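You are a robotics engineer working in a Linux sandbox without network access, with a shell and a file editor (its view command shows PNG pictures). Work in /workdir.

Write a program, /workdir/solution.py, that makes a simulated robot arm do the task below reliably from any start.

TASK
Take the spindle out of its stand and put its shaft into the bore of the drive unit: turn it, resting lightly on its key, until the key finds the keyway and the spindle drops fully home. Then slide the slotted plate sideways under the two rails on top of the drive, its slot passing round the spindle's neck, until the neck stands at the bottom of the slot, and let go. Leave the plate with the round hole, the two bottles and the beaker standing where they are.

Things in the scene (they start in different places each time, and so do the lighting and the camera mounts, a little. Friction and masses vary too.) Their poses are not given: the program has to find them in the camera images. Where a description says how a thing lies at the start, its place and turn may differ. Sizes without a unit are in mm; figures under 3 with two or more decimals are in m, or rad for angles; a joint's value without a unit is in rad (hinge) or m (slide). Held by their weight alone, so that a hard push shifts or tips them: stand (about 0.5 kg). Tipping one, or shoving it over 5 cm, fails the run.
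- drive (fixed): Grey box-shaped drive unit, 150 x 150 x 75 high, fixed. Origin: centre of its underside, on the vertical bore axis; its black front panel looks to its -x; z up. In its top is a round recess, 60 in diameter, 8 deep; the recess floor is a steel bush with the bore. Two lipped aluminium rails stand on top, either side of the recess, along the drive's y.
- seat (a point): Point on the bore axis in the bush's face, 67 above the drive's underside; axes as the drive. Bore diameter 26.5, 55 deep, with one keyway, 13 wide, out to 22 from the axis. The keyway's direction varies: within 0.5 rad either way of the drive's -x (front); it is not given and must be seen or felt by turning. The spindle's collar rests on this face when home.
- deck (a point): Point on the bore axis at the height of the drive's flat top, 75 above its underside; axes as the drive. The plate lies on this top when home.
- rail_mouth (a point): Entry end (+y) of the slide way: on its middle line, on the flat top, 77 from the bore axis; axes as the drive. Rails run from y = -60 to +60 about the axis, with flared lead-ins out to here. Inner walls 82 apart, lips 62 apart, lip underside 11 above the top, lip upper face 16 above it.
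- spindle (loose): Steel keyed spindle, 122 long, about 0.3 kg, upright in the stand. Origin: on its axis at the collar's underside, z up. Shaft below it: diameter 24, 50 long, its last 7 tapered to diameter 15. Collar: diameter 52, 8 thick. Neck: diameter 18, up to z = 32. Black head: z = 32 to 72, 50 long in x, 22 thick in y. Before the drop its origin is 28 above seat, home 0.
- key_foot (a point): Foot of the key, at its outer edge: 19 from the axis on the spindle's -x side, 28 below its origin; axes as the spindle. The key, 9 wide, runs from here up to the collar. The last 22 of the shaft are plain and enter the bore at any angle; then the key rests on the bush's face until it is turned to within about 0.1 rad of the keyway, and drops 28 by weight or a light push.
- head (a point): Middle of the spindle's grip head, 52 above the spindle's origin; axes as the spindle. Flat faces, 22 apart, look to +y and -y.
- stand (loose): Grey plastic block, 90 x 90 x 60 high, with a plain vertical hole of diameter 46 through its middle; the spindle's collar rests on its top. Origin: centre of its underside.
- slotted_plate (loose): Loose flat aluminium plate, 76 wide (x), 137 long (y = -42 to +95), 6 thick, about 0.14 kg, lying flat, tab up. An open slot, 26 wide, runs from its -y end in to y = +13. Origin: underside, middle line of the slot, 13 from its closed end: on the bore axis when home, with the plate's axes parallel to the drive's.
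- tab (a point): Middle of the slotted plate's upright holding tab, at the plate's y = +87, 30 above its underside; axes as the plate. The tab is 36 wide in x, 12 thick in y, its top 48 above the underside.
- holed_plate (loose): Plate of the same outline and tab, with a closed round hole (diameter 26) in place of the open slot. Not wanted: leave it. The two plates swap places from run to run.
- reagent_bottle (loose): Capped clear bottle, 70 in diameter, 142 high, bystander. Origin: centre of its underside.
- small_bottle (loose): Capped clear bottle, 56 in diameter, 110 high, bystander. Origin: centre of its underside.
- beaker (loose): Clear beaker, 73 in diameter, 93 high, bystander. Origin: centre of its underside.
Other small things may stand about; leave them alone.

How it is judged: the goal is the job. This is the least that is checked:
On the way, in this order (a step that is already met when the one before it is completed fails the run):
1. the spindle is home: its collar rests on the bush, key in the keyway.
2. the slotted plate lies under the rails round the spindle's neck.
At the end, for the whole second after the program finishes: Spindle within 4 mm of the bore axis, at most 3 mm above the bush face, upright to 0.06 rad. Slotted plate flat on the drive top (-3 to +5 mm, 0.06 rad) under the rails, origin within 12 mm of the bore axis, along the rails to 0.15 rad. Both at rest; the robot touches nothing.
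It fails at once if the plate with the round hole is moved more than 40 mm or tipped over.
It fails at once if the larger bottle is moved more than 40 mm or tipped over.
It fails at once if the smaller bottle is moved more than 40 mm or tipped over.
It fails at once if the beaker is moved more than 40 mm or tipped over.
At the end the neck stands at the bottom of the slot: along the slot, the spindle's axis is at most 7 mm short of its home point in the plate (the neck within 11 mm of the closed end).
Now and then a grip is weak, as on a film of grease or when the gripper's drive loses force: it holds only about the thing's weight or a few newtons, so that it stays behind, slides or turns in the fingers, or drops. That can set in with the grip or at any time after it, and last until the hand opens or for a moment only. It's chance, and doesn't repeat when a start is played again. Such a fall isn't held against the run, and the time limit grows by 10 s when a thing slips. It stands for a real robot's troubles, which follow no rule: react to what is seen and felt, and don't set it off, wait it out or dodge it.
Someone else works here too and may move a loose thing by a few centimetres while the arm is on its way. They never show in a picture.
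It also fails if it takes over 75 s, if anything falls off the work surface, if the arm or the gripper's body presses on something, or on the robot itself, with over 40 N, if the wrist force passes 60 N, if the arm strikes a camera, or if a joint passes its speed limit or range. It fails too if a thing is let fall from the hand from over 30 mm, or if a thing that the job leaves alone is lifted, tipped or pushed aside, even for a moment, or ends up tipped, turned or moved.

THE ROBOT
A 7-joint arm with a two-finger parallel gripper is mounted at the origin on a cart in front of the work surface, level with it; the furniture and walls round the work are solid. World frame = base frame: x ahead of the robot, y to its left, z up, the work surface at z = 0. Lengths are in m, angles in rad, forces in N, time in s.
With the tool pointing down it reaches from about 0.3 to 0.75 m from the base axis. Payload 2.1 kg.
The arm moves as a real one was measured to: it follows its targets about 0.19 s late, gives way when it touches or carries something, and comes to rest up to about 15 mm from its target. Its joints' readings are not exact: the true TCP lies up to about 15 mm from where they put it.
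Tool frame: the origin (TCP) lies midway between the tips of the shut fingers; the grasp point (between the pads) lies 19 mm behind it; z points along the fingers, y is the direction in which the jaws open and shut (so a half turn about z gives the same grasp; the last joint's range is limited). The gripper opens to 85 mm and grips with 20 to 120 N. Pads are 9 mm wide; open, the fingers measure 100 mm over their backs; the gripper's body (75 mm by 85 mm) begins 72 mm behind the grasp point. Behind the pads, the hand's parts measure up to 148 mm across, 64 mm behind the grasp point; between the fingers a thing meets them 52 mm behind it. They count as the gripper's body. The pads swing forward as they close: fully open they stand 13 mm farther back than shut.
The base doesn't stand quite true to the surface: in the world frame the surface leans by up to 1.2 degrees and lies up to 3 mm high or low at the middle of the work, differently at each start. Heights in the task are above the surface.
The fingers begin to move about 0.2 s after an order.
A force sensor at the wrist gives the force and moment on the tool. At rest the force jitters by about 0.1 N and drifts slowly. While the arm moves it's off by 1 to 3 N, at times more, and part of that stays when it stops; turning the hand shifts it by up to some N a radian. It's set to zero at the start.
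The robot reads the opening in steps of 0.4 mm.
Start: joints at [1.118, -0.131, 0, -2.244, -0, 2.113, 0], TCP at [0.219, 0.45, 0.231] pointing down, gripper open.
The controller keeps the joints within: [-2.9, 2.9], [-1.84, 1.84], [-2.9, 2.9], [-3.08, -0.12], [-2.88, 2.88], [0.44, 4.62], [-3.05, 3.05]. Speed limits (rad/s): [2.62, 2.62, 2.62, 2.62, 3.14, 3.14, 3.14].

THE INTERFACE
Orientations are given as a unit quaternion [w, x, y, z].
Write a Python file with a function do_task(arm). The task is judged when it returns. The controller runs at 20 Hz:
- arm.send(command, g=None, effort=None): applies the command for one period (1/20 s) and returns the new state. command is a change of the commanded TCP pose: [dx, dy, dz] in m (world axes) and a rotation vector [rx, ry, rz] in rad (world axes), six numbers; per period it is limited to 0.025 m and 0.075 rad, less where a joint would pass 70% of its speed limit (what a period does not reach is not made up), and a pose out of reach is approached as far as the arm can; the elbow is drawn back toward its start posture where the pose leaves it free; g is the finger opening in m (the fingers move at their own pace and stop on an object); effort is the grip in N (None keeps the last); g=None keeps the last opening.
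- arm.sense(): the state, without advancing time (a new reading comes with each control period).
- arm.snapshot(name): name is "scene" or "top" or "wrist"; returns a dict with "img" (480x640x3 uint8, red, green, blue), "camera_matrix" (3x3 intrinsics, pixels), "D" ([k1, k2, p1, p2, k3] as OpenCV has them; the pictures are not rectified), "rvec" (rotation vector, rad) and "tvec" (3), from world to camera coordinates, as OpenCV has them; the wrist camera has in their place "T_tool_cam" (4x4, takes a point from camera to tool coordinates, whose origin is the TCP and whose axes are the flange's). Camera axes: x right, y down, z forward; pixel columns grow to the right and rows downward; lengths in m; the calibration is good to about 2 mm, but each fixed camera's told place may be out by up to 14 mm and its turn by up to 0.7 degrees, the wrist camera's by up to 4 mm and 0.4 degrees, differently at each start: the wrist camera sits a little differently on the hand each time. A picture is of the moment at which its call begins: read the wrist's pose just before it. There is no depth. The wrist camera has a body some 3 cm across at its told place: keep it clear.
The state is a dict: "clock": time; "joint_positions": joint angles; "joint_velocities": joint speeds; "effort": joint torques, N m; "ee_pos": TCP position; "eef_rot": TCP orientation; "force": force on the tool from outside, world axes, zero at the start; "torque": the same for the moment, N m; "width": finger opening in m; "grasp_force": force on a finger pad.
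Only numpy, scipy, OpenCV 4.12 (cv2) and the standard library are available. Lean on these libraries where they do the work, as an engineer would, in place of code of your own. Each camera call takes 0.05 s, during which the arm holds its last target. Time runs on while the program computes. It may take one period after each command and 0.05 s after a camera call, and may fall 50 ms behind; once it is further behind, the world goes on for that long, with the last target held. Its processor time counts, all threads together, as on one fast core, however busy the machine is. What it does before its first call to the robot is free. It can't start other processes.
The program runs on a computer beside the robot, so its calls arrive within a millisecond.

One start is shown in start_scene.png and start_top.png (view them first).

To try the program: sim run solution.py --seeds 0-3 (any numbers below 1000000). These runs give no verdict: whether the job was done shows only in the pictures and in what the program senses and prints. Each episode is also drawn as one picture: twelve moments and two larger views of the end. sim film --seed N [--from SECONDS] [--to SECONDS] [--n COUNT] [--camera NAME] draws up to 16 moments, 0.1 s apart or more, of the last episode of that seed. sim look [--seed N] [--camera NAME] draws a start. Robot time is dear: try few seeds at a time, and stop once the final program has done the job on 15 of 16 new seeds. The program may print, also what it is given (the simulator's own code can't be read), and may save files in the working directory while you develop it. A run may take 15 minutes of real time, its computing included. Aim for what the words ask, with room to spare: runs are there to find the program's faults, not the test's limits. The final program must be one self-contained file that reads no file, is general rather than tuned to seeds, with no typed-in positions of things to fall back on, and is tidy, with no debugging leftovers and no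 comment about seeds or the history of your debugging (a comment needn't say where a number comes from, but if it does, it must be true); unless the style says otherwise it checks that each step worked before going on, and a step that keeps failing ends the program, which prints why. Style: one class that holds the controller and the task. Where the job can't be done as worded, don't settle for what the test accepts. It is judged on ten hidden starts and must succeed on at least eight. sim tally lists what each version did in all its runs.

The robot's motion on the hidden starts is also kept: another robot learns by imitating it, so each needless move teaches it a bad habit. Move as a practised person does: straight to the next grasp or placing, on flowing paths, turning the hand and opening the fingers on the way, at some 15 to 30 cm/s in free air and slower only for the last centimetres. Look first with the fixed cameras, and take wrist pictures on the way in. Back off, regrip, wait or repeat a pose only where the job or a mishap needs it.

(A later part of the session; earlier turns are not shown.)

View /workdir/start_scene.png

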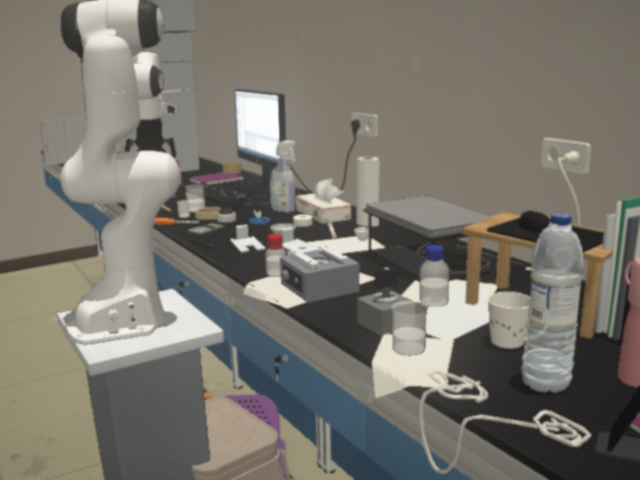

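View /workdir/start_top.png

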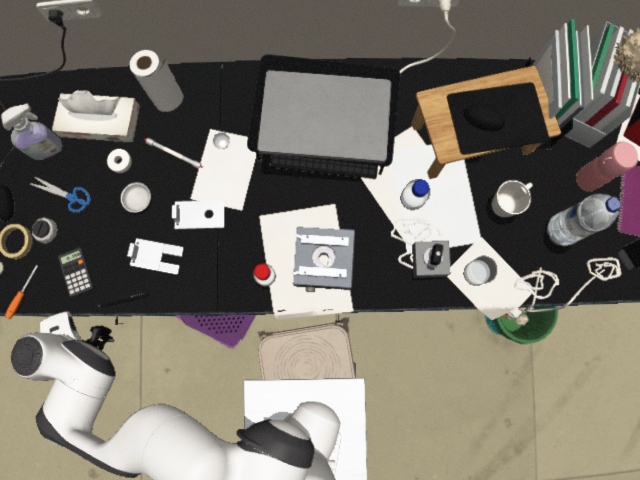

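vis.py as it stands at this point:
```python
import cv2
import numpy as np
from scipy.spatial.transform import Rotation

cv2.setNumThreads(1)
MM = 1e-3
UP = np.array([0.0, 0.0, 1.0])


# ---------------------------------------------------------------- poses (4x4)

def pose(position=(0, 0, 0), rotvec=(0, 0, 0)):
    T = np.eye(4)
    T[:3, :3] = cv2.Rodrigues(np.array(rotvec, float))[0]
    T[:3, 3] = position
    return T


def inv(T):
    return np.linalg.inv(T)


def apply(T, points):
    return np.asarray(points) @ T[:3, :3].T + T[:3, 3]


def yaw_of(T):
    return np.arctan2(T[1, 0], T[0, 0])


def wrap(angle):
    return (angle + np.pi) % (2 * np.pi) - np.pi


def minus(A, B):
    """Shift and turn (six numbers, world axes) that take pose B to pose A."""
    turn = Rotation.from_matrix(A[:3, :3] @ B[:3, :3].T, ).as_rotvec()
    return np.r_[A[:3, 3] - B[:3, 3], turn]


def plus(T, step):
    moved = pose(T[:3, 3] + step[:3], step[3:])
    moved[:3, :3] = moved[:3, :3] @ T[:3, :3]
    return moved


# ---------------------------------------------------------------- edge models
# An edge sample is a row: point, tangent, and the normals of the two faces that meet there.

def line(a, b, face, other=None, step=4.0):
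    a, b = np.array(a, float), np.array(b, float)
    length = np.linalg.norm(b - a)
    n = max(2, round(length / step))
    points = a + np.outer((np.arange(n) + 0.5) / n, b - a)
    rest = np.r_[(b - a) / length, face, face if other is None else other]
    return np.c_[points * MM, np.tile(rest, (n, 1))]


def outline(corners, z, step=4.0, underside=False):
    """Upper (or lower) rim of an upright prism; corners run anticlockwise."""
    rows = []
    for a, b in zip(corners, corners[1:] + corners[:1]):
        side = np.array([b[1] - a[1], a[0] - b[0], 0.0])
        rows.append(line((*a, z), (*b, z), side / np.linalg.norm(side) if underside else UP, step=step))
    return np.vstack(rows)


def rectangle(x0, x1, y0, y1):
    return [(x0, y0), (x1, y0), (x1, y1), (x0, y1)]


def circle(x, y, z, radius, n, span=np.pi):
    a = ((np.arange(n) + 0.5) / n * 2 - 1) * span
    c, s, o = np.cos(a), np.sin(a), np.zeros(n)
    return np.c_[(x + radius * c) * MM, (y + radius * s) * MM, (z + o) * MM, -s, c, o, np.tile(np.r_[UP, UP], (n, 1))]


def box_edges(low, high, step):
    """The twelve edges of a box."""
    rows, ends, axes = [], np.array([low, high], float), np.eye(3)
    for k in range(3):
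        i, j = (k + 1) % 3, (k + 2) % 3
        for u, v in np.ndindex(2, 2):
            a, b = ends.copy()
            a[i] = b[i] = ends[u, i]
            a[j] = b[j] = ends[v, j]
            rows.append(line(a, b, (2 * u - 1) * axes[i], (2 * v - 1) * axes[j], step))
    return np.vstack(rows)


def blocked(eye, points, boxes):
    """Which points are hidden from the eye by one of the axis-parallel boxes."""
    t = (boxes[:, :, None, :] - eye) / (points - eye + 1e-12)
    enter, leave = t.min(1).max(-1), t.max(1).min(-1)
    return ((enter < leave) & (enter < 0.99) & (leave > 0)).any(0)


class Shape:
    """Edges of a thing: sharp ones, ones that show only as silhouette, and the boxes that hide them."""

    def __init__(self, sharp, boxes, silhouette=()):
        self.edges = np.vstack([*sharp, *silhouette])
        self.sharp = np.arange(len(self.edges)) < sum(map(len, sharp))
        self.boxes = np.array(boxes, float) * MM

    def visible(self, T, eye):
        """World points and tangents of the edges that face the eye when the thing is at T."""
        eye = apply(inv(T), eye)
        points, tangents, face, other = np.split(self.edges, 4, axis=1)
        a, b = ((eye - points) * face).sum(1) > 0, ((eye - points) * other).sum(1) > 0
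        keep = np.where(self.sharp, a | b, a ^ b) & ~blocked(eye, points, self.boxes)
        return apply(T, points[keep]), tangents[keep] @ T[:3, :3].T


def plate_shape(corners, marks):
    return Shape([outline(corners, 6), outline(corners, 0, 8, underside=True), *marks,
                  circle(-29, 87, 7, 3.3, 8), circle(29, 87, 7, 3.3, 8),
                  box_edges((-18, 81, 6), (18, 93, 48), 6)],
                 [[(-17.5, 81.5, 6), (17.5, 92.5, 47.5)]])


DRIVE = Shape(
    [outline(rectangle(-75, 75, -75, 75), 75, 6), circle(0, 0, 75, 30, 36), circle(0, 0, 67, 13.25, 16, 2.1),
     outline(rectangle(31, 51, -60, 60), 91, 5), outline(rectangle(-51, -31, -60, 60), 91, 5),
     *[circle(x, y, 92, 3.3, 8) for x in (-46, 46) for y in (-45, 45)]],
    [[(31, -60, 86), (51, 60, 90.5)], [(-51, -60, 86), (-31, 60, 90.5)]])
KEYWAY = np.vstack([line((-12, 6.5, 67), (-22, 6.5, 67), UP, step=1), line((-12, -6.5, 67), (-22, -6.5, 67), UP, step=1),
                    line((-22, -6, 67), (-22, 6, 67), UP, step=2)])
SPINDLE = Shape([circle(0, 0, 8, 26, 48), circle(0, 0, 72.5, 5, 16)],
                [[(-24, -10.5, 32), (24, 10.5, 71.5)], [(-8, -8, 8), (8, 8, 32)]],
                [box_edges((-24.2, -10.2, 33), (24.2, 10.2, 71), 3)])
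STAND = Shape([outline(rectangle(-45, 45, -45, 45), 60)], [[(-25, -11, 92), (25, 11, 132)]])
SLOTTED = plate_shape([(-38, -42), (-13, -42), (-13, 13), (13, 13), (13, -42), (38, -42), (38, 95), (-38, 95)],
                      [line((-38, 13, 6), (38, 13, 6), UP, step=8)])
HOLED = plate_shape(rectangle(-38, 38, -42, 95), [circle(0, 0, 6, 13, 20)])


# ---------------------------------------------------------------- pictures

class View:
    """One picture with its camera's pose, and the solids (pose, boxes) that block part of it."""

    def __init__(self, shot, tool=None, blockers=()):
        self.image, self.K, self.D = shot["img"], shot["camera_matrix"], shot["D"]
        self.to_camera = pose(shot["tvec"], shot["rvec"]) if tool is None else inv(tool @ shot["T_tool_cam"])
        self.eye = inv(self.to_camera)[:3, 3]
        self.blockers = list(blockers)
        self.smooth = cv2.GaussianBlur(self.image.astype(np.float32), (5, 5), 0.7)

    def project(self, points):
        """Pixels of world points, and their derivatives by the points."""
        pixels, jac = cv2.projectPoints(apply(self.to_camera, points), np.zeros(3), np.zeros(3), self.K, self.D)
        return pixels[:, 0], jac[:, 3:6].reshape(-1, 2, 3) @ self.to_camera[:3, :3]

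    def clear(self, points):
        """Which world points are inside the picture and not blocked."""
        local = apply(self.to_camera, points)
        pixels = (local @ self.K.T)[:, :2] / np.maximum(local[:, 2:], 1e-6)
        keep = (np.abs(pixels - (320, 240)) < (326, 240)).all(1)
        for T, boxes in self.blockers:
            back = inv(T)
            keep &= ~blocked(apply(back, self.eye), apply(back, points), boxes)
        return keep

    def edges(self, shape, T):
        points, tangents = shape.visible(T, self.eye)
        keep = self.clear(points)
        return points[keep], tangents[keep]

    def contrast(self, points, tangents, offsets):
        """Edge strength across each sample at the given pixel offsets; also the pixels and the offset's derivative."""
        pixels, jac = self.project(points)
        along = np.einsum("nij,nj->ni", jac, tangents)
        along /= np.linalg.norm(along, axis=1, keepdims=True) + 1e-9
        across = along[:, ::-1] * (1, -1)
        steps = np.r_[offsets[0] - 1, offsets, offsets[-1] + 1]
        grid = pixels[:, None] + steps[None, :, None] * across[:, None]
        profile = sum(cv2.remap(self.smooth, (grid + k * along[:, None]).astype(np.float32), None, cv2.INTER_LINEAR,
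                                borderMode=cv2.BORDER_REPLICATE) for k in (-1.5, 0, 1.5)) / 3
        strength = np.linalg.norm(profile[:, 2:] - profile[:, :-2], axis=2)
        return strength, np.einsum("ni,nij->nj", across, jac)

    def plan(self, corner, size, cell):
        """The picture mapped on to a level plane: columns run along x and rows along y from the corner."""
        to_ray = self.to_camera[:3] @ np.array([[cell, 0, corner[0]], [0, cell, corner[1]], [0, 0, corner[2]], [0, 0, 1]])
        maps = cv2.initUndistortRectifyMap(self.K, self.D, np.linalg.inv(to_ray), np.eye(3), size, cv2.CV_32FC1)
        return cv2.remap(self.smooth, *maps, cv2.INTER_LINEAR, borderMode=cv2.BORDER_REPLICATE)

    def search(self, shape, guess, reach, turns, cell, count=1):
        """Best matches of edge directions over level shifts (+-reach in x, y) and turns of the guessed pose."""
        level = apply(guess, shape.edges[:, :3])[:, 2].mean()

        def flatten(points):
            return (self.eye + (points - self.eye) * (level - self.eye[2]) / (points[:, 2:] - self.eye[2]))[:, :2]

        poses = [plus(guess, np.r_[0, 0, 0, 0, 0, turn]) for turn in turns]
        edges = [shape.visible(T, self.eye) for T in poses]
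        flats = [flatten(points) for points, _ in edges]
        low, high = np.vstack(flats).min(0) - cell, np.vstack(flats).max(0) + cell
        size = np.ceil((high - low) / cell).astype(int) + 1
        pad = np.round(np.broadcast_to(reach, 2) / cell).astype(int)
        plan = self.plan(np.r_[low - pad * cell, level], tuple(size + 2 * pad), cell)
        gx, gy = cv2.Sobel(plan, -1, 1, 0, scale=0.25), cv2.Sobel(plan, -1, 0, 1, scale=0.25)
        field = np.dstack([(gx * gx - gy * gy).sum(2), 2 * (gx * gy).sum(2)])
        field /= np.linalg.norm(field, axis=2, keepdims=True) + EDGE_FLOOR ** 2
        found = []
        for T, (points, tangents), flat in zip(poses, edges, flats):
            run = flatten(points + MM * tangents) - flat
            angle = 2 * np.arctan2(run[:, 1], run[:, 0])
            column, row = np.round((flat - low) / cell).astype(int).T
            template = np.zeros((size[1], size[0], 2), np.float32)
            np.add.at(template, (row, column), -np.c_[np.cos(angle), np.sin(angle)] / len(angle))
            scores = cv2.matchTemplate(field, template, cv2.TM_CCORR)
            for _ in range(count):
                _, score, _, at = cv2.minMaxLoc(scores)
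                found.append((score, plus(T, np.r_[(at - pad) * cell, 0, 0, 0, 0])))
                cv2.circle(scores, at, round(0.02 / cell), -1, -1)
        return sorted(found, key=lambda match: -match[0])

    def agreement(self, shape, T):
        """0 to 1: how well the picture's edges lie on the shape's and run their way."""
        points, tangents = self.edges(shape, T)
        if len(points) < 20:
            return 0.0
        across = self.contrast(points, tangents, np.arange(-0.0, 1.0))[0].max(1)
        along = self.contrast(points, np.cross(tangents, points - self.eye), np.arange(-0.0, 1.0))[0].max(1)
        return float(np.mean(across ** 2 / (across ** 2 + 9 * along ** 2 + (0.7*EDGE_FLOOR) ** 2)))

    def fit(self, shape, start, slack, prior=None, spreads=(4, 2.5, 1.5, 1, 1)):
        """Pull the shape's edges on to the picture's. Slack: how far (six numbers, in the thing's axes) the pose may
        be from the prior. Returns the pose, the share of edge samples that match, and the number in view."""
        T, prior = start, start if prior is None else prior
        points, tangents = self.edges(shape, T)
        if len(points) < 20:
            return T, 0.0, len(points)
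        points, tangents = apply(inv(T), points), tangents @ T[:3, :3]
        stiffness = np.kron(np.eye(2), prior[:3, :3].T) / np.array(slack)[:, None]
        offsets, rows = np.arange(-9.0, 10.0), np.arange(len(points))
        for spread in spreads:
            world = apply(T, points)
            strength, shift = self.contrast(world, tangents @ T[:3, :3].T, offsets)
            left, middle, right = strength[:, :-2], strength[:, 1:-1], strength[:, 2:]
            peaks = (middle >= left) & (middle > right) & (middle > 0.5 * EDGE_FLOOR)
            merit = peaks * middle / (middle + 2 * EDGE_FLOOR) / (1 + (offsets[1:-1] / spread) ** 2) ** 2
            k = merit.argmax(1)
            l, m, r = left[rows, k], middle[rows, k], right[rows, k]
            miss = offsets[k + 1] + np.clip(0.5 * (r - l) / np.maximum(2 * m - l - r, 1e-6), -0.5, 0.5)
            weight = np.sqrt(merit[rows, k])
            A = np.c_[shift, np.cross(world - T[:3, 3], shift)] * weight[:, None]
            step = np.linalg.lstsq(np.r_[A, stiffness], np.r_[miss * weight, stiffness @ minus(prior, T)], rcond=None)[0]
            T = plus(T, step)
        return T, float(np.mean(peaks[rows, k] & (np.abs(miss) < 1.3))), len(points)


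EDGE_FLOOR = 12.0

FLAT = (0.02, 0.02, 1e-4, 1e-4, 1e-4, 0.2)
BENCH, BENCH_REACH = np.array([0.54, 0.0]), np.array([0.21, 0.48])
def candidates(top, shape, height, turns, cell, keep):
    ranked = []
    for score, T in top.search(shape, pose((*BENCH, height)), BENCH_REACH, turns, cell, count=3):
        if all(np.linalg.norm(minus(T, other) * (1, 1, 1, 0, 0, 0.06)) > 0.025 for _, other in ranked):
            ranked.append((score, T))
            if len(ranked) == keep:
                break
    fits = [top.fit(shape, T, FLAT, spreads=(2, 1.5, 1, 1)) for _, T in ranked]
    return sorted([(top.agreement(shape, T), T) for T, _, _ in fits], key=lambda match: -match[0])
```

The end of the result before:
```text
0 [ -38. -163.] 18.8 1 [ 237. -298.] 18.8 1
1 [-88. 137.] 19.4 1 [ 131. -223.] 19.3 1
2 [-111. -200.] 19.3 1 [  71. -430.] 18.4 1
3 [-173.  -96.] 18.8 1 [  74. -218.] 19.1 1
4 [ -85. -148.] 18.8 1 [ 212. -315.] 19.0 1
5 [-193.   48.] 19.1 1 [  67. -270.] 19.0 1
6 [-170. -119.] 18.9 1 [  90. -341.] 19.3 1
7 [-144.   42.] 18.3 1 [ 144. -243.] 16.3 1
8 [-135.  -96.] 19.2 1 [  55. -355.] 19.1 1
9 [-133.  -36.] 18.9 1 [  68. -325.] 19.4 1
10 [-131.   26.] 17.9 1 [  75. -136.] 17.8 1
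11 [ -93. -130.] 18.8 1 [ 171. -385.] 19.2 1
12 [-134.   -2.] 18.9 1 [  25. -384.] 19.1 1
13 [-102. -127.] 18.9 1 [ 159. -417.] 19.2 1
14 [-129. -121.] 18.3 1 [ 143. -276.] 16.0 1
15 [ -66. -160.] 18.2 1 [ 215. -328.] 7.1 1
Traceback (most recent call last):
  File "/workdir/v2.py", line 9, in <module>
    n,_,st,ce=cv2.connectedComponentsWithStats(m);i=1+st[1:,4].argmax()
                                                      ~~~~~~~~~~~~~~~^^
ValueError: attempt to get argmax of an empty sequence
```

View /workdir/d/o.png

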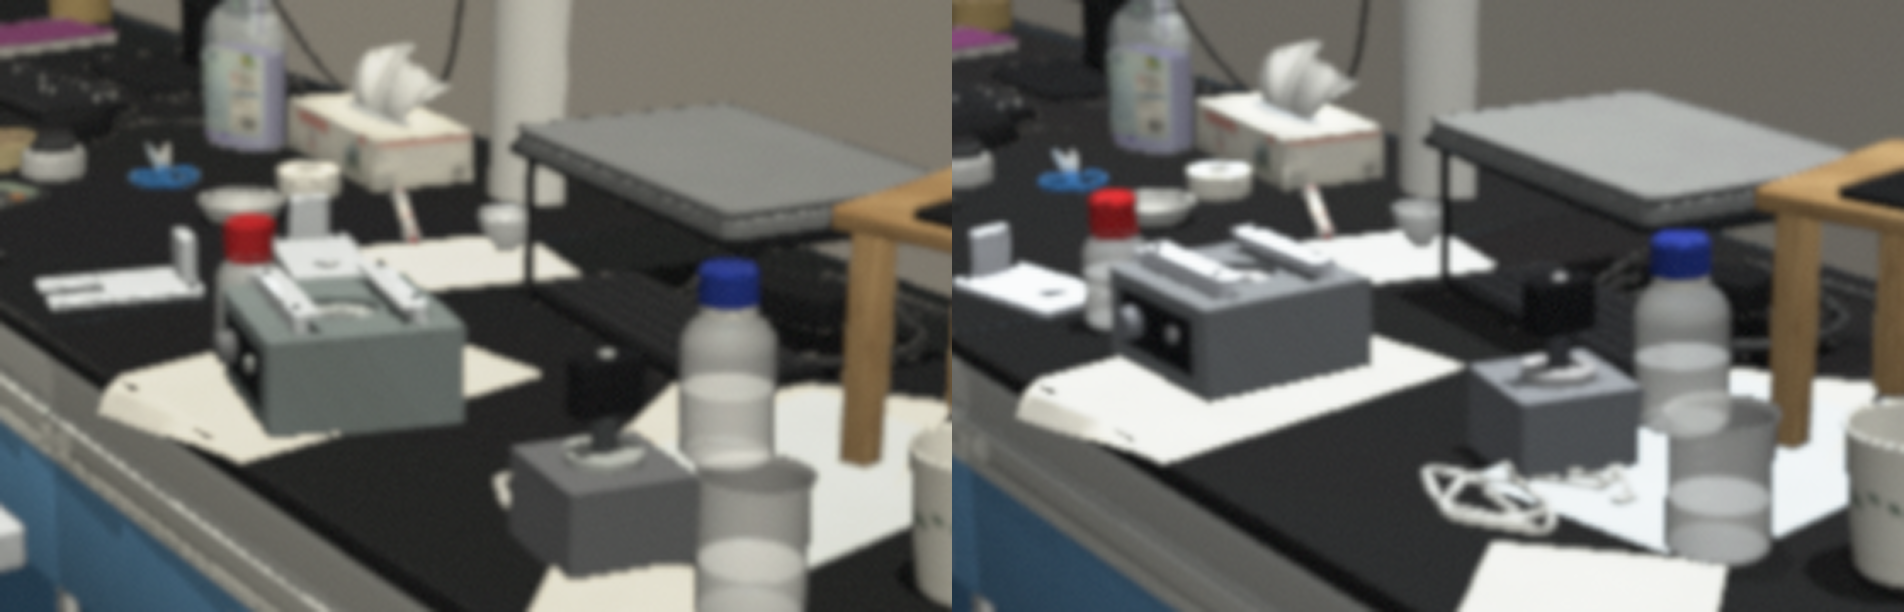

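```bash
cd /workdir; python3 - <<'E'
s=open('vis.py').read()
s=s[:s.index("EDGE_FLOOR = 12.0")]
s=s.replace('UP = np.array([0.0, 0.0, 1.0])\n','UP = np.array([0.0, 0.0, 1.0])\nEDGE_FLOOR = 12.0  # colour step below which an edge counts for little\n')
s=s.replace(".T, ).as_rotvec",".T).as_rotvec")
s=s.replace("np.arange(-0.0, 1.0))[0].max(1)","[0.0])[0][:, 0]").replace("(0.7*EDGE_FLOOR)","(0.7 * EDGE_FLOOR)")
open('p1.py','w').write(s.rstrip()+"\n")
E
cat > p2.py <<'E'


# ---------------------------------------------------------------- the hand and its surroundings

PERIOD, LAG = 0.05, 0.19
SPEED, TURN_SPEED = 0.28, 1.25
BENCH, BENCH_REACH = np.array([0.54, 0.0]), np.array([0.21, 0.48])  # the part of the surface within reach
DOWN = pose(rotvec=(np.pi, 0, 0))
LEVEL_SLACK = (0.02, 0.02, 1e-4, 1e-4, 1e-4, 0.2)
LYING_SLACK = (0.02, 0.02, 0.005, 0.004, 0.004, 0.2)
DRIVE_SLACK = (0.02, 0.02, 0.01, 0.01, 0.01, 0.1)
HELD_SLACK = (0.01, 0.01, 0.005, 0.01, 0.02, 0.03)
SEAT, DECK = 0.067, 0.075


def turned(angle, position=(0, 0, 0)):
    return pose(position, (0, 0, angle))


def coordinates(T, yaw_near):
    """A tool pose as x, y, z, two lean angles and a yaw that lies within half a turn of yaw_near."""
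    axis = np.cross(-UP, T[:3, 2])
    lean = axis * np.arccos(np.clip(-T[2, 2], -1, 1)) / max(np.linalg.norm(axis), 1e-9)
    return np.r_[T[:3, 3], lean[:2], yaw_near + wrap(yaw_of(pose(rotvec=-lean) @ T) - yaw_near)]


def tool_pose(c):
    return pose(c[:3], (c[3], c[4], 0)) @ turned(c[5]) @ DOWN


def azimuth(T):
    return np.arctan2(T[1, 3], T[0, 3])


def progress(t, duration):
    """0 to 1: speeds up and slows down along half cosines, and cruises between them."""
    ramp = min(0.6, duration / 2)

    def run(u):
        u = np.maximum(u, 0)
        return np.where(u < ramp, (u - ramp / np.pi * np.sin(np.pi * u / ramp)) / 2, u - ramp / 2)

    return np.clip((run(t) - run(t - duration + ramp)) / (duration - ramp), 0, 1)


def time_for(distance, speed):
    cruise = abs(distance) / speed
    return max(0.3, cruise + 0.6 if cruise > 0.6 else 2 * np.sqrt(0.6 * cruise))


def hand_boxes(width):
    """The gripper as boxes in the tool frame."""
    w = width / 2 / MM
    half = [[(-12, w - 1, -55), (12, w + 9, 1)], [(-17, w, -60), (17, w + 22, -33)],
            [(-20, w, -110), (20, w + 35, -55)], [(-20, w, -110), (20, 74, -72)]]
    mirrored = [[(a[0], -b[1], a[2]), (b[0], -a[1], b[2])] for a, b in half]
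    return np.array(half + mirrored + [[(-38, -43, -160), (38, 43, -91)]]) * MM


def lattice(boxes, step=0.02):
    """Points that fill the boxes."""
    grids = [np.meshgrid(*[np.linspace(a, b, int(np.ceil((b - a) / step)) + 1) for a, b in box.T]) for box in boxes]
    return np.vstack([np.stack(grid, -1).reshape(-1, 3) for grid in grids])


class Obstacle:
    """An upright block with a rounded rectangle for its footprint."""

    def __init__(self, T, half, radius, height):
        self.back, self.half, self.radius, self.top = inv(T), np.array(half), radius, T[2, 3] + height

    def distance(self, points):
        outside = np.maximum(np.abs(apply(self.back, points)[..., :2]) - self.half, 0)
        return np.linalg.norm(outside, axis=-1) - self.radius


def lift_needed(points, obstacles, margin):
    """How far the points (last but one axis) must rise to clear every obstacle that they come near."""
    lifts = [np.where(o.distance(points) < margin, o.top - points[..., 2], -1.0).max(-1) for o in obstacles]
    return np.max(lifts, axis=0)


class Part:
    """A loose thing: its edge model, its solid form, the grip that it takes and where it was last seen."""

    def __init__(self, name, shape, solid, T):
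        self.name, self.shape, self.solid, self.T = name, shape, np.array(solid) * MM, T
        self.thickness = self.opening = None


class Failure(Exception):
    """A step cannot be done."""


class Setback(Exception):
    """A step went wrong and is worth another try."""


class Robot:
    """Motion control, perception and the task."""

    def __init__(self, arm):
        self.arm, self.state = arm, arm.sense()
        self.command = self.tool
        self.goal = coordinates(self.tool, azimuth(self.tool))
        self.moves = []  # overlapping sub-movements: (start, duration, change)
        self.time = 0.0
        self.trim = np.zeros(6)  # what the command needs beyond the planned pose
        self.opening, self.effort = self.state["width"], 70.0
        self.forces, self.tare = [self.state["force"]], np.zeros(3)
        self.touching = False
        self.clock = self.looked = self.state["clock"]
        self.part = self.held = None  # the thing in the hand and its pose in the tool frame
        self.drive = self.spindle = self.plate = self.stand = self.other_plate = None
        self.bottles = []
        self.keyway_angles = np.linspace(-0.6, 0.6, 61)
        self.keyway_votes = np.zeros(61)

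    # ------------------------------------------------------------ control

    @property
    def tool(self):
        return pose(self.state["ee_pos"], Rotation.from_quat(self.state["eef_rot"], scalar_first=True).as_rotvec())

    @property
    def force(self):
        return np.mean(self.forces[-2:], axis=0) - self.tare

    @property
    def remaining(self):
        """Time until the arm has followed all its sub-movements."""
        return max((start + duration + LAG for start, duration, _ in self.moves), default=0) - self.time

    def planned(self, t):
        return self.goal - sum((1 - progress(t - start, duration)) * change for start, duration, change in self.moves)

    def add(self, change, duration, delay=0.0):
        self.moves.append((self.time + delay, duration, np.array(change, float)))
        self.goal = self.goal + change

    def aim(self, T, duration):
        """Bend the running motion so that it ends at tool pose T."""
        self.add(self.within_range(coordinates(T, self.goal[5])) - self.goal, duration)

    @staticmethod
    def within_range(c):
        heading = np.arctan2(c[1], c[0])
        return np.r_[c[:5], np.clip(c[5], heading - 3.0, heading + 3.0)]

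    def halt(self, lag=LAG):
        """End the motion where the plan was `lag` ago."""
        self.goal, self.moves = self.planned(self.time - lag), []

    def step(self):
        """One control period: follow the plan, trim away the arm's sag, and yield to contact."""
        self.time += np.clip(self.state["clock"] - self.clock, PERIOD, 2 * PERIOD)
        self.clock = self.state["clock"]
        self.moves = [m for m in self.moves if m[0] + m[1] + 2 * LAG > self.time]
        error = minus(tool_pose(self.planned(self.time - PERIOD - LAG)), self.tool)
        gain = np.full(6, 2.5)
        if self.touching:
            gain *= np.linalg.norm(self.force) < 3.0
        limit = np.array([0.015] * 3 + [0.05] * 3)
        self.trim = np.clip(self.trim + gain * PERIOD * np.clip(error, -limit / 2, limit / 2), -limit, limit)
        change = minus(plus(tool_pose(self.planned(self.time)), self.trim), self.command)
        change[:3] /= max(1, np.linalg.norm(change[:3]) / 0.024)
        change[3:] /= max(1, np.linalg.norm(change[3:]) / 0.074)
        self.command = plus(self.command, change)
        self.state = self.arm.send(change, self.opening, self.effort)
        self.forces = self.forces[-7:] + [self.state["force"]]

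    def run(self, watch=None, early=0.0, force_limit=18.0):
        """Follow the plan until `early` before its end, calling `watch` for a wrist picture now and then."""
        while self.remaining > early:
            self.step()
            if np.linalg.norm(self.force) > force_limit:
                self.halt(2 * LAG)
                raise Setback("the hand ran into something")
            if watch and self.due(0.3):
                watch()

    def due(self, interval):
        return self.state["clock"] - self.looked > interval - 1e-3

    def wait(self, duration):
        for _ in range(round(duration / PERIOD)):
            self.step()

    def zero_force(self):
        self.tare = np.mean(self.forces, axis=0)

    def travel(self, T, obstacles, yaw_near=None):
        """Plan one flowing move to tool pose T: up, across and down, overlapped as far as the obstacles allow."""
        start = self.goal
        end = self.within_range(coordinates(T, azimuth(T) if yaw_near is None else yaw_near))
        across = (end - start) * (1, 1, 0, 1, 1, 1)
        duration = max(time_for(np.linalg.norm(across[:2]), SPEED), time_for(np.linalg.norm(across[3:]), TURN_SPEED))
        body = lattice(hand_boxes(self.opening if self.part is None else self.state["width"])[:-1], 0.03)
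        if self.part:
            body = np.r_[body, apply(self.held, lattice(self.part.solid))]
        times = np.linspace(0, duration, 30)
        swept = np.array([apply(tool_pose(start + u * across), body) for u in progress(times, duration)])
        away = np.minimum(*[np.abs(swept - swept[k]).max((1, 2)) for k in (0, -1)]) > 0.003
        times, floor = times[away], start[2] + lift_needed(swept[away], obstacles, 0.015) + 0.018
        height = max(start[2], end[2], *floor)
        up, down = time_for(height - start[2], SPEED), time_for(height - end[2], SPEED)
        wait_across = next(d for d in np.arange(0, up + 0.1, 0.05)
                           if (start[2] + (height - start[2]) * progress(times + d, up) >= floor - 1e-6).all())
        if height == start[2] and (floor <= end[2]).all():
            down = max(down, 0.7 * duration)
        wait_down = next(d for d in np.arange(max(duration + 0.25 - down, up - wait_across, 0), up + duration + 0.4, 0.05)
                         if (height + (end[2] - height) * progress(times - d, down) >= floor - 1e-6).all())
        if height == end[2]:
            down = wait_down = PERIOD
        lead = max(0.0, self.remaining - LAG - 0.3)
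        self.add(np.r_[0, 0, height - start[2], 0, 0, 0], up, lead)
        self.add(across, duration, lead + wait_across)
        self.add(np.r_[0, 0, end[2] - height, 0, 0, 0], down, lead + wait_across + wait_down)

    # ------------------------------------------------------------ perception

    @staticmethod
    def candidates(top, shape, turns, keep):
        """The most likely places of a thing on the surface, best first, as (agreement, pose)."""
        places = []
        for _, T in top.search(shape, pose((*BENCH, 0)), BENCH_REACH, turns, 0.004, count=3):
            if all(np.linalg.norm(minus(T, other) * (1, 1, 1, 0, 0, 0.06)) > 0.025 for other in places):
                places.append(T)
                if len(places) == keep:
                    break
        places = [top.fit(shape, T, LEVEL_SLACK, spreads=(2, 1.5, 1, 1))[0] for T in places]
        return sorted(((top.agreement(shape, T), T) for T in places), key=lambda match: -match[0])

    def survey(self):
        """Find everything in the picture from above."""
        top = View(self.arm.snapshot("top"))
        score, self.drive = self.candidates(top, DRIVE, np.arange(-1.5, 1.55, 0.1), 2)[0]
        if score < 0.5:
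            raise Failure("the drive is not in the top picture")

        stands = []
        for score, stand in self.candidates(top, STAND, np.arange(-0.8, 0.8, 0.13), 4):
            guess = top.search(SPINDLE, pose((*stand[:2, 3], 0.06)), 0.012, np.arange(-1.5, 1.6, 0.15), 0.002)[0][1]
            T = top.fit(SPINDLE, guess, LEVEL_SLACK, spreads=(2, 1.5, 1, 1))[0]
            stands.append((score + top.agreement(SPINDLE, T), stand, T))
        score, self.stand, T = max(stands, key=lambda match: match[0])
        if score < 1.05:
            raise Failure("the spindle and its stand are not in the top picture")
        self.spindle = Part("spindle", SPINDLE, [[(-12, -12, -50), (12, 12, 0)], [(-26, -26, 0), (26, 26, 8)]], T)

        def apart(A, B):
            return np.linalg.norm(apply(A, (0, 0.026, 0)) - apply(B, (0, 0.026, 0))) > 0.07

        slotted, holed = ([m for m in self.candidates(top, shape, np.arange(-np.pi, np.pi, 0.11), keep)
                           if apart(m[1], self.drive)] for shape, keep in ((SLOTTED, 12), (HOLED, 6)))
        pairs = [(a + b, A, B) for a, A in slotted for b, B in holed if apart(A, B)]
        if not pairs:
            raise Failure("the two plates are not in the top picture")
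        _, T, self.other_plate = max(pairs, key=lambda match: match[0])
        self.plate = Part("plate", SLOTTED, [[(-38, -42, 0), (38, 95, 6)]], T)

        for channel, radius, height in ((0, 0.028, 0.110), (2, 0.035, 0.142)):  # red cap, blue cap
            corner, cell = BENCH - BENCH_REACH, 0.002
            plan = top.plan(np.r_[corner, height - 0.004], tuple(np.round(2 * BENCH_REACH / cell).astype(int)), cell)
            tint = cv2.blur(plan[..., channel] - np.delete(plan, channel, 2).max(2), (3, 3))
            count, _, stats, centres = cv2.connectedComponentsWithStats(np.uint8(tint > max(25, 0.5 * tint.max())))
            if count < 2:
                raise Failure("a bottle is not in the top picture")
            centre = corner + cell * centres[1 + stats[1:, cv2.CC_STAT_AREA].argmax()]
            self.bottles.append((inv(self.drive) @ pose((*centre, 0)), radius, height))

    def obstacles(self, spindle_home):
        found = [Obstacle(self.drive @ T, (0, 0), radius, height) for T, radius, height in self.bottles]
        found += [Obstacle(self.drive, (0.075, 0.075), 0, DECK), Obstacle(self.drive, (0.053, 0.078), 0, 0.092),
                  Obstacle(self.stand, (0.045, 0.045), 0, 0.06),
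                  Obstacle(self.other_plate @ pose((0, 0.026, 0)), (0.038, 0.069), 0, 0.006),
                  Obstacle(self.other_plate @ pose((0, 0.087, 0)), (0.018, 0.006), 0, 0.048)]
        if spindle_home:
            found.append(Obstacle(self.drive, (0, 0), 0.028, SEAT + 0.072))
        return found

    def wrist_view(self):
        tool = self.tool
        view = View(self.arm.snapshot("wrist"), tool, [(tool, hand_boxes(self.state["width"]))])
        self.looked = self.state["clock"]
        return view

    @staticmethod
    def in_view(view, shape, T):
        return len(view.edges(shape, T)[0]) / max(1, len(shape.visible(T, view.eye)[0]))

    def see_drive(self, view, search=False):
        """Refine the drive's pose from a wrist picture, and gather evidence for the keyway's direction."""
        if self.part:
            view.blockers.append((self.tool @ self.held, np.r_[self.part.solid, self.part.shape.boxes]))
        if self.in_view(view, DRIVE, self.drive) < (0.6 if search else 0.35):
            return False
        guess = view.search(DRIVE, self.drive, 0.035, (-0.04, 0, 0.04), 0.002)[0][1] if search else self.drive
        T, share, _ = view.fit(DRIVE, guess, DRIVE_SLACK, self.drive, spreads=(6, 4, 3, 2, 1.5, 1))
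        log("drive", T, share)
        if share < 0.65:
            return False
        self.drive = T
        turns = np.array([T @ turned(a) for a in self.keyway_angles])
        points = (KEYWAY[:, :3] @ turns[:, :3, :3].transpose(0, 2, 1) + T[:3, 3]).reshape(-1, 3)
        tangents = (KEYWAY[:, 3:6] @ turns[:, :3, :3].transpose(0, 2, 1)).reshape(-1, 3)
        if view.clear(points).all():
            self.keyway_votes += view.edge_quality(points, tangents).reshape(len(turns), -1).mean(1)
        return True

    def see_part(self, view, part, reach=0.045):
        """Refine the pose of a thing that lies free; it may have been moved since it was last seen."""
        if self.in_view(view, part.shape, part.T) < 0.45:
            return False
        lying = self.drive @ turned(yaw_of(inv(self.drive) @ part.T))
        lying[:3, 3] = part.T[:3, 3]
        guess = view.search(part.shape, lying, reach, np.arange(-0.4, 0.41, 0.08), 0.002)[0][1]
        T, share, _ = view.fit(part.shape, guess, LYING_SLACK, spreads=(6, 4, 3, 2, 1.5, 1))
        log(part.name, T, share, view.agreement(part.shape, T))
        if share < 0.6:
            return False
        part.T = T
        return True

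    def see_held(self, view):
        """Refine the pose of the thing in the hand."""
        if self.state["width"] < self.part.thickness / 2:
            raise Failure("dropped")
        T, share, n = view.fit(self.part.shape, self.tool @ self.held, HELD_SLACK, spreads=(6, 4, 3, 2, 1.5, 1))
        held = inv(self.tool) @ T
        log("held", held @ DOWN, share, n)
        if share > 0.55:
            self.held = held

    # ------------------------------------------------------------ picking up

    def pick(self, part, grip, top, obstacles):
        """Go to a thing, following it in the wrist pictures, and close the fingers. Grip: tool pose in its frame."""
        hover = pose((0, 0, top + 0.025 - grip[2, 3])) @ grip
        self.travel(part.T @ hover, obstacles)
        seen = drive_seen = False

        def watch():
            nonlocal seen, drive_seen
            view = self.wrist_view()
            if self.remaining < 1.6 and self.see_part(view, part):
                seen = True
                self.aim(part.T @ hover, max(0.45, min(0.8, self.remaining - LAG)))
            elif part is self.spindle and not seen:
                drive_seen = self.see_drive(view, search=not drive_seen) or drive_seen

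        def lined_up():
            miss = minus(part.T @ hover, self.tool)
            return seen and np.linalg.norm(miss[:2]) < 0.007 and abs(miss[2]) < 0.03 and abs(miss[5]) < 0.15

        self.run(early=2.0, watch=watch)
        self.opening = part.opening
        deadline = self.time + self.remaining + 2.0
        while not lined_up():
            self.step()
            if self.due(0.25):
                watch()
            if self.time > deadline:
                raise Setback(f"the {part.name} is not where it was")
        watch()
        while not lined_up():
            self.step()
        self.zero_force()
        self.aim(part.T @ grip, 0.9)
        self.run(early=0.6)
        view = self.wrist_view()
        if self.see_part(view, part, 0.02):
            self.aim(part.T @ grip, 0.35)
        self.run(early=0.25)
        self.opening, self.touching = 0.0, True
        widths = []
        while len(widths) < 8 or np.ptp(widths[-3:]) > 0.0005:
            self.step()
            widths.append(self.state["width"])
        if abs(widths[-1] - part.thickness) > 0.004:
            raise Setback(f"the fingers missed the {part.name}")
        self.part, self.held = part, inv(self.tool) @ part.T
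        self.held[1, 3] = inv(grip)[1, 3]
        self.see_held(self.wrist_view())
        self.touching = False

    def carry(self, target, obstacles):
        """Bring the held thing to target(), a pose that is worked out afresh with each picture."""
        self.travel(target() @ inv(self.held), obstacles)

        def watch():
            view = self.wrist_view()
            self.see_held(view)
            self.see_drive(view)
            if self.remaining > 0.5:
                self.aim(target() @ inv(self.held), self.remaining - LAG)

        self.run(watch, early=0.3)

    def let_go(self, rise):
        self.opening = self.part.opening
        while self.state["width"] < self.part.thickness + 0.006:
            self.step()
        self.part, self.touching = None, False

    # ------------------------------------------------------------ the task

    def in_drive(self):
        """Pose of the held thing in the drive's frame."""
        return inv(self.drive) @ self.tool @ self.held

    def shift(self, change):
        """Move the goal at once by a step in the drive's axes."""
        self.goal = self.goal + np.r_[self.drive[:3, :3] @ change, 0, 0, 0]

    def felt(self):
        return self.force @ self.drive[:3, :3]

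    def fit_spindle(self):
        spindle = self.spindle
        spindle.thickness, spindle.opening = 0.022, 0.05
        self.pick(spindle, pose((0, 0, 0.033)) @ DOWN, 0.072, self.obstacles(False))

        def over_bore(height=0.062):
            angle = self.keyway_angles[self.keyway_votes.argmax()] if self.keyway_votes.any() else 0.0
            return self.drive @ turned(angle, (0, 0, SEAT + height))

        self.carry(over_bore, self.obstacles(False))
        log("keyway", self.keyway_angles[self.keyway_votes.argmax()], self.keyway_votes[::3])
        view = self.wrist_view()
        self.see_held(view)
        self.see_drive(view)
        self.aim(over_bore() @ inv(self.held), 0.3)
        self.zero_force()
        self.touching = True
        for k in range(100):
            f = self.felt()
            height = self.in_drive()[2, 3] - SEAT
            side = 0.0002 * np.sign(f[:2]) * np.maximum(np.abs(f[:2]) - 2, 0)
            self.shift(np.r_[side, -PERIOD * min(0.005 * (k + 2), 0.05 if height > 0.015 else 0.025)])
            self.step()
            log("ins", self.in_drive(), f)
            if f[2] > 6:
                break
        self.halt()
        self.see_held(self.wrist_view())
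        log("end", self.in_drive())
        self.shift((0, 0, 0.004))
        self.let_go(0)

    def fit_plate(self):
        plate = self.plate
        plate.thickness, plate.opening = 0.012, 0.04
        self.pick(plate, pose((0, 0.087, 0.014)) @ DOWN, 0.048, self.obstacles(True))

        def at_mouth():
            return self.drive @ pose((0, 0.068, DECK + 0.010), (0.012, 0, 0)) @ pose((0, 0.042, 0))

        self.carry(at_mouth, self.obstacles(True))
        view = self.wrist_view()
        self.see_held(view)
        self.see_drive(view)
        self.aim(at_mouth() @ inv(self.held), 0.3)
        self.wait(0.3)
        self.zero_force()
        self.touching = True
        for k in range(40):
            f = self.felt()
            self.shift((0, 0, -PERIOD * 0.015))
            self.step()
            log("land", self.in_drive() @ pose((0, -0.042, 0)), f, self.state["torque"])
            if f[2] > 3:
                break
        self.shift((0, 0, 0.004))
        for k in range(100):
            f = self.felt()
            y = self.in_drive()[1, 3]
            side = 0.0002 * np.sign(f) * np.maximum(np.abs(f) - 2, 0)
            self.shift((side[0], -PERIOD * min(0.01 * (k + 2), 0.08 if y > 0.025 else 0.025), side[2]))
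            self.step()
            log("slide", self.in_drive(), f, self.state["torque"])
            if k % 8 == 7:
                view = self.wrist_view()
                self.see_held(view)
                self.see_drive(view)
            if f[1] > 8:
                break
        self.shift((0, 0.004, 0))
        self.let_go(0)
        self.add((0, 0, 0.07, 0, 0, 0), 0.9)
        self.run()
        self.wrist_view()

    def work(self):
        self.survey()
        self.fit_spindle()
        self.fit_plate()


def do_task(arm):
    try:
        Robot(arm).work()
    except (Failure, Setback) as reason:
        print("Stopped:", reason)
E
python3 - <<'E'
s=open('/workdir/p1.py').read()
a=s.index("    def agreement");b=s.index("    def fit(")
s=s[:a]+'''    def edge_quality(self, points, tangents):
        """0 to 1 for each sample: how clearly an edge of the picture lies on it and runs its way."""
        across = self.contrast(points, tangents, [0.0])[0][:, 0]
        along = self.contrast(points, np.cross(tangents, points - self.eye), [0.0])[0][:, 0]
        return across ** 2 / (across ** 2 + 9 * along ** 2 + (0.7 * EDGE_FLOOR) ** 2)

    def agreement(self, shape, T):
        points, tangents = self.edges(shape, T)
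        return self.edge_quality(points, tangents).mean() if len(points) >= 20 else 0.0

'''+s[b:]
open('/workdir/p1.py','w').write(s)
E
cat > rec.py <<'E'

import pickle as _pk, os as _os, traceback as _tb
_L=[];_S=[];_P=[];_cur=[None]
def log(*a): _L.append((_cur[0]['clock'] if _cur[0] else 0,)+tuple(np.copy(x) if isinstance(x,np.ndarray) else x for x in a))
class _Arm:
    def __init__(s,a): s.a=a
    def sense(s): _cur[0]=s.a.sense(); return _cur[0]
    def send(s,c,g=None,e=None):
        r=s.a.send(c,g,e); _cur[0]=r; b=_R[0]; _S.append((r,np.array(c),g,b.planned(b.time-LAG),b.trim.copy())); return r
    def snapshot(s,n):
        r=s.a.snapshot(n); b=_R[0]
        _P.append((n,_cur[0],r,b.drive,b.held if b.part else None,b.part.name if b.part else None,b.spindle and b.spindle.T,b.plate and b.plate.T)); return r
_R=[None]
_init=Robot.__init__
def _i(self,arm): _R[0]=self; _init(self,arm)
Robot.__init__=_i
_do=do_task
def do_task(arm):
    try: _do(_Arm(arm))
    except Exception: print(_tb.format_exc())
    key='%.4f'%_P[0][2]['tvec'][0]
    _pk.dump((_L,_S,_P),open('/workdir/d/r%s.pkl'%key,'wb')); print('rec',key,'t=%.1f'%_cur[0]['clock'])
E
cat > show.py <<'E'
import sys,pickle,numpy as np,glob,os
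np.set_printoptions(precision=2,suppress=True,linewidth=200)
def load(k):
    return pickle.load(open(max(glob.glob('d/r*.pkl'),key=os.path.getmtime) if k=='last' else f'd/r{k}.pkl','rb'))
def f(x):
    if isinstance(x,np.ndarray) and x.shape==(4,4): return '(%.1f %.1f %.1f | %.3f %.3f %.3f)'%(*x[:3,3]*1e3,x[0,2],x[1,2],np.arctan2(x[1,0],x[0,0]))
    return '%.3f'%x if isinstance(x,float) else str(x)
if __name__=='__main__':
    L,S,P=load(sys.argv[1]); a,b=(float(sys.argv[2]),float(sys.argv[3])) if len(sys.argv)>3 else (0,999)
    if len(sys.argv)>4:
        from scipy.spatial.transform import Rotation as Ro
        for s,c,g,pl,tr in S[::int(sys.argv[4])]:
            if a<=s['clock']<=b: print('%.2f'%s['clock'],(s['ee_pos']*1e3).round(1),'e',((s['ee_pos']-pl[:3])*1e3).round(1),'tr',(tr*1e3).round(0),'F',s['force'].round(1),'M',s['torque'],'w %.1f gf %.0f q7 %.2f'%(s['width']*1e3,s['grasp_force'],s['joint_positions'][6]))
    else:
        for l in L:
            if a<=l[0]<=b: print('%.2f'%l[0],*map(f,l[1:]))
E
cat p1.py p2.py rec.py > dev.py; sim run dev.py --seeds 0; python3 show.py last
```

```text
seed 0: ran (18.25 s, 0.75 s of it while the program computed)
  peaks (forces smoothed over 0.04 s; joint_speed as a share of its limit): {'wrist_N': 13.13, 'joint_speed': 0.31}
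  printed:
    rec -0.0253 t=16.9
seed 0 drawn, picture: /workdir/pics/film_32_0.png
1 run
4.15 spindle (494.1 -327.6 64.3 | 0.004 0.002 -0.871) 0.873 0.75427485
4.25 spindle (493.3 -327.1 66.3 | 0.002 0.003 -0.848) 0.757 0.7523068
4.70 spindle (493.3 -327.2 65.1 | 0.004 0.004 -0.842) 0.875 0.8049825
5.60 held (-1.1 0.1 27.9 | -0.022 0.017 -0.003) 0.900 50
5.90 held (-1.0 -0.1 29.7 | -0.033 0.020 -0.003) 0.939 49
6.20 held (-0.9 -0.0 31.5 | -0.043 0.025 0.001) 0.898 49
6.50 held (-0.9 -0.1 31.8 | -0.045 0.027 -0.002) 0.918 49
6.80 held (-0.9 -0.0 31.9 | -0.047 0.028 -0.003) 0.898 49
7.10 held (-0.8 0.0 32.3 | -0.047 0.029 -0.001) 0.918 49
7.10 drive (480.0 51.5 5.5 | -0.005 0.012 -0.290) 0.562
7.40 held (-1.0 -0.1 31.9 | -0.050 0.032 -0.012) 0.857 49
7.40 drive (480.0 47.8 6.4 | -0.005 0.011 -0.291) 0.503
7.70 held (0.5 -0.2 29.9 | -0.016 0.030 -0.024) 0.898 49
7.70 drive (480.1 50.5 -4.3 | 0.011 0.001 -0.308) 0.341
8.00 held (0.6 -0.1 29.4 | -0.005 0.027 -0.026) 0.918 49
8.00 drive (480.9 49.5 -5.2 | -0.003 0.002 -0.311) 0.305
8.15 keyway -0.600 [0. 0. 0. 0. 0. 0. 0. 0. 0. 0. 0. 0. 0. 0. 0. 0. 0. 0. 0. 0. 0.]
8.15 held (0.8 -0.2 29.3 | 0.003 0.024 -0.027) 0.938 48
8.15 drive (481.5 49.8 -6.0 | -0.004 0.004 -0.305) 0.325
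8.25 ins (-4.5 -5.2 143.3 | -0.044 0.006 0.009) [-0.   -1.33  0.19]
8.30 ins (-4.5 -5.6 139.2 | -0.039 0.005 0.006) [ 0.2  -1.87 -0.38]
8.35 ins (-4.4 -5.9 135.4 | -0.035 0.005 0.003) [ 1.09 -1.56 -0.47]
8.40 ins (-5.0 -6.3 132.0 | -0.029 0.004 0.001) [ 0.87 -1.79 -0.11]
8.45 ins (-5.8 -6.5 129.0 | -0.022 0.004 -0.002) [ 0.53 -1.89  0.22]
8.50 ins (-6.1 -6.5 126.4 | -0.017 0.004 -0.004) [ 0.16 -1.57 -0.06]
8.55 ins (-6.1 -6.1 124.2 | -0.012 0.004 -0.005) [ 0.02 -1.36 -0.47]
8.60 ins (-5.5 -5.5 122.3 | -0.009 0.003 -0.006) [ 0.47 -1.3  -0.7 ]
8.65 ins (-3.7 -4.5 122.3 | -0.009 0.001 -0.007) [-0.21 -2.71  5.72]
8.70 ins (-2.2 -3.5 121.7 | -0.010 -0.000 -0.007) [-0.03 -3.34  6.96]
8.70 held (0.6 -0.0 28.2 | 0.008 0.023 -0.026) 0.958 48
8.70 end (-2.5 -3.7 122.8 | -0.014 -0.002 -0.009)
9.90 plate (465.5 265.6 8.1 | -0.002 -0.001 -0.050) 0.944 0.9674351
10.15 plate (466.7 265.7 9.7 | -0.004 0.002 -0.051) 0.845 0.85684454
10.40 plate (467.9 266.4 11.3 | -0.003 0.000 -0.053) 0.799 0.77535754
10.65 plate (459.8 269.4 12.0 | -0.002 -0.000 -0.184) 0.842 0.7748108
10.90 plate (459.9 270.4 12.6 | -0.004 -0.001 -0.182) 0.834 0.7886792
11.05 plate (459.5 271.2 12.8 | -0.004 -0.001 -0.181) 0.776 0.7921167
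11.55 plate (458.6 271.4 11.9 | -0.003 -0.001 -0.180) 0.773 0.78833586
12.45 held (-1.9 86.4 6.9 | 0.027 -0.016 -0.016) 0.683 139
12.75 held (-2.0 86.3 6.7 | 0.035 -0.023 -0.017) 0.683 142
13.05 held (-2.3 86.2 6.9 | 0.037 -0.029 -0.014) 0.704 142
13.35 held (-1.6 86.4 7.7 | 0.057 -0.028 -0.007) 0.690 142
13.65 held (-1.2 86.4 7.8 | 0.071 -0.023 -0.008) 0.697 142
13.90 held (-1.3 86.3 7.7 | 0.078 -0.031 -0.011) 0.844 141
14.30 land (-1.3 64.2 88.5 | 0.001 -0.008 0.002) [ 0.18 -0.21 -2.64] [ 0.07 -0.34 -0.03]
14.35 land (-0.8 65.5 87.3 | 0.002 -0.009 0.001) [ 0.52  0.25 -1.36] [-0.19 -0.22 -0.01]
14.40 land (-0.1 66.3 86.3 | 0.003 -0.009 0.002) [ 0.58  0.3  -0.85] [-0.75 -0.   -0.01]
14.45 land (0.6 67.0 86.0 | 0.002 -0.009 0.002) [ 0.65 -0.49  0.97] [-0.82  0.12 -0.07]
14.50 land (1.4 67.6 86.1 | 0.001 -0.010 0.002) [ 0.37 -0.85  2.74] [-0.66  0.07 -0.06]
14.55 land (1.8 68.0 86.1 | 0.001 -0.010 0.002) [ 0.02 -0.34  3.24] [-0.64  0.05 -0.07]
14.60 slide (1.9 110.1 86.4 | 0.001 -0.010 0.002) [ 0.04 -0.17  3.08] [-0.75  0.11 -0.07]
14.65 slide (1.9 110.2 86.3 | 0.001 -0.010 0.002) [-0.07 -0.31  3.28] [-0.83  0.14 -0.06]
14.70 slide (2.0 110.3 86.4 | 0.001 -0.011 0.002) [-0.18 -0.45  3.68] [-0.73  0.12 -0.06]
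14.75 slide (2.2 110.3 86.5 | 0.001 -0.011 0.002) [-0.07 -0.69  3.37] [-0.64  0.08 -0.08]
14.80 slide (2.1 110.4 86.5 | 0.001 -0.011 0.002) [-0.07 -0.65  3.  ] [-0.6   0.08 -0.08]
14.85 slide (2.2 110.3 86.5 | 0.001 -0.011 0.002) [-0.21 -0.46  2.86] [-0.33  0.09 -0.11]
14.90 slide (2.3 110.0 86.5 | 0.001 -0.011 0.001) [-0.4   0.09  2.95] [-0.3   0.02 -0.1 ]
14.95 slide (2.8 109.5 86.5 | 0.001 -0.011 0.001) [-0.58  0.65  3.17] [-0.3   0.04 -0.08]
14.95 held (-2.0 86.6 6.8 | 0.098 -0.035 -0.004) 0.832 143
15.05 slide (4.0 105.9 87.5 | -0.019 -0.015 -0.006) [-0.63  0.97  3.38] [-0.29 -0.04 -0.07]
15.10 slide (5.0 103.4 87.7 | -0.018 -0.015 -0.006) [-0.46  1.01  3.97] [-0.3  -0.07 -0.06]
15.15 slide (5.8 100.5 87.8 | -0.018 -0.014 -0.006) [-0.29  1.49  4.36] [-0.25 -0.11 -0.06]
15.20 slide (6.4 97.3 87.9 | -0.016 -0.014 -0.006) [-0.55  1.95  3.83] [ 1.91 -0.26 -0.26]
15.25 slide (6.1 97.0 88.6 | -0.014 -0.019 -0.007) [-0.83  4.63  4.03] [ 1.3  -0.39 -0.17]
15.30 slide (5.4 96.5 89.2 | -0.012 -0.023 -0.005) [-0.52  7.02  3.82] [ 1.87 -0.55 -0.16]
15.35 slide (4.8 96.2 89.5 | -0.011 -0.027 -0.003) [-0.36  6.99  2.12] [ 2.2  -0.95 -0.14]
15.40 slide (4.9 96.0 89.6 | -0.013 -0.031 -0.002) [0.06 7.98 0.89] [ 2.6  -0.94 -0.21]
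15.40 held (-0.7 86.3 7.4 | 0.100 -0.037 -0.018) 0.839 143
15.50 slide (6.3 96.1 89.2 | -0.017 -0.044 0.013) [0.46 9.44 1.23] [ 3.29 -1.07 -0.32]
```

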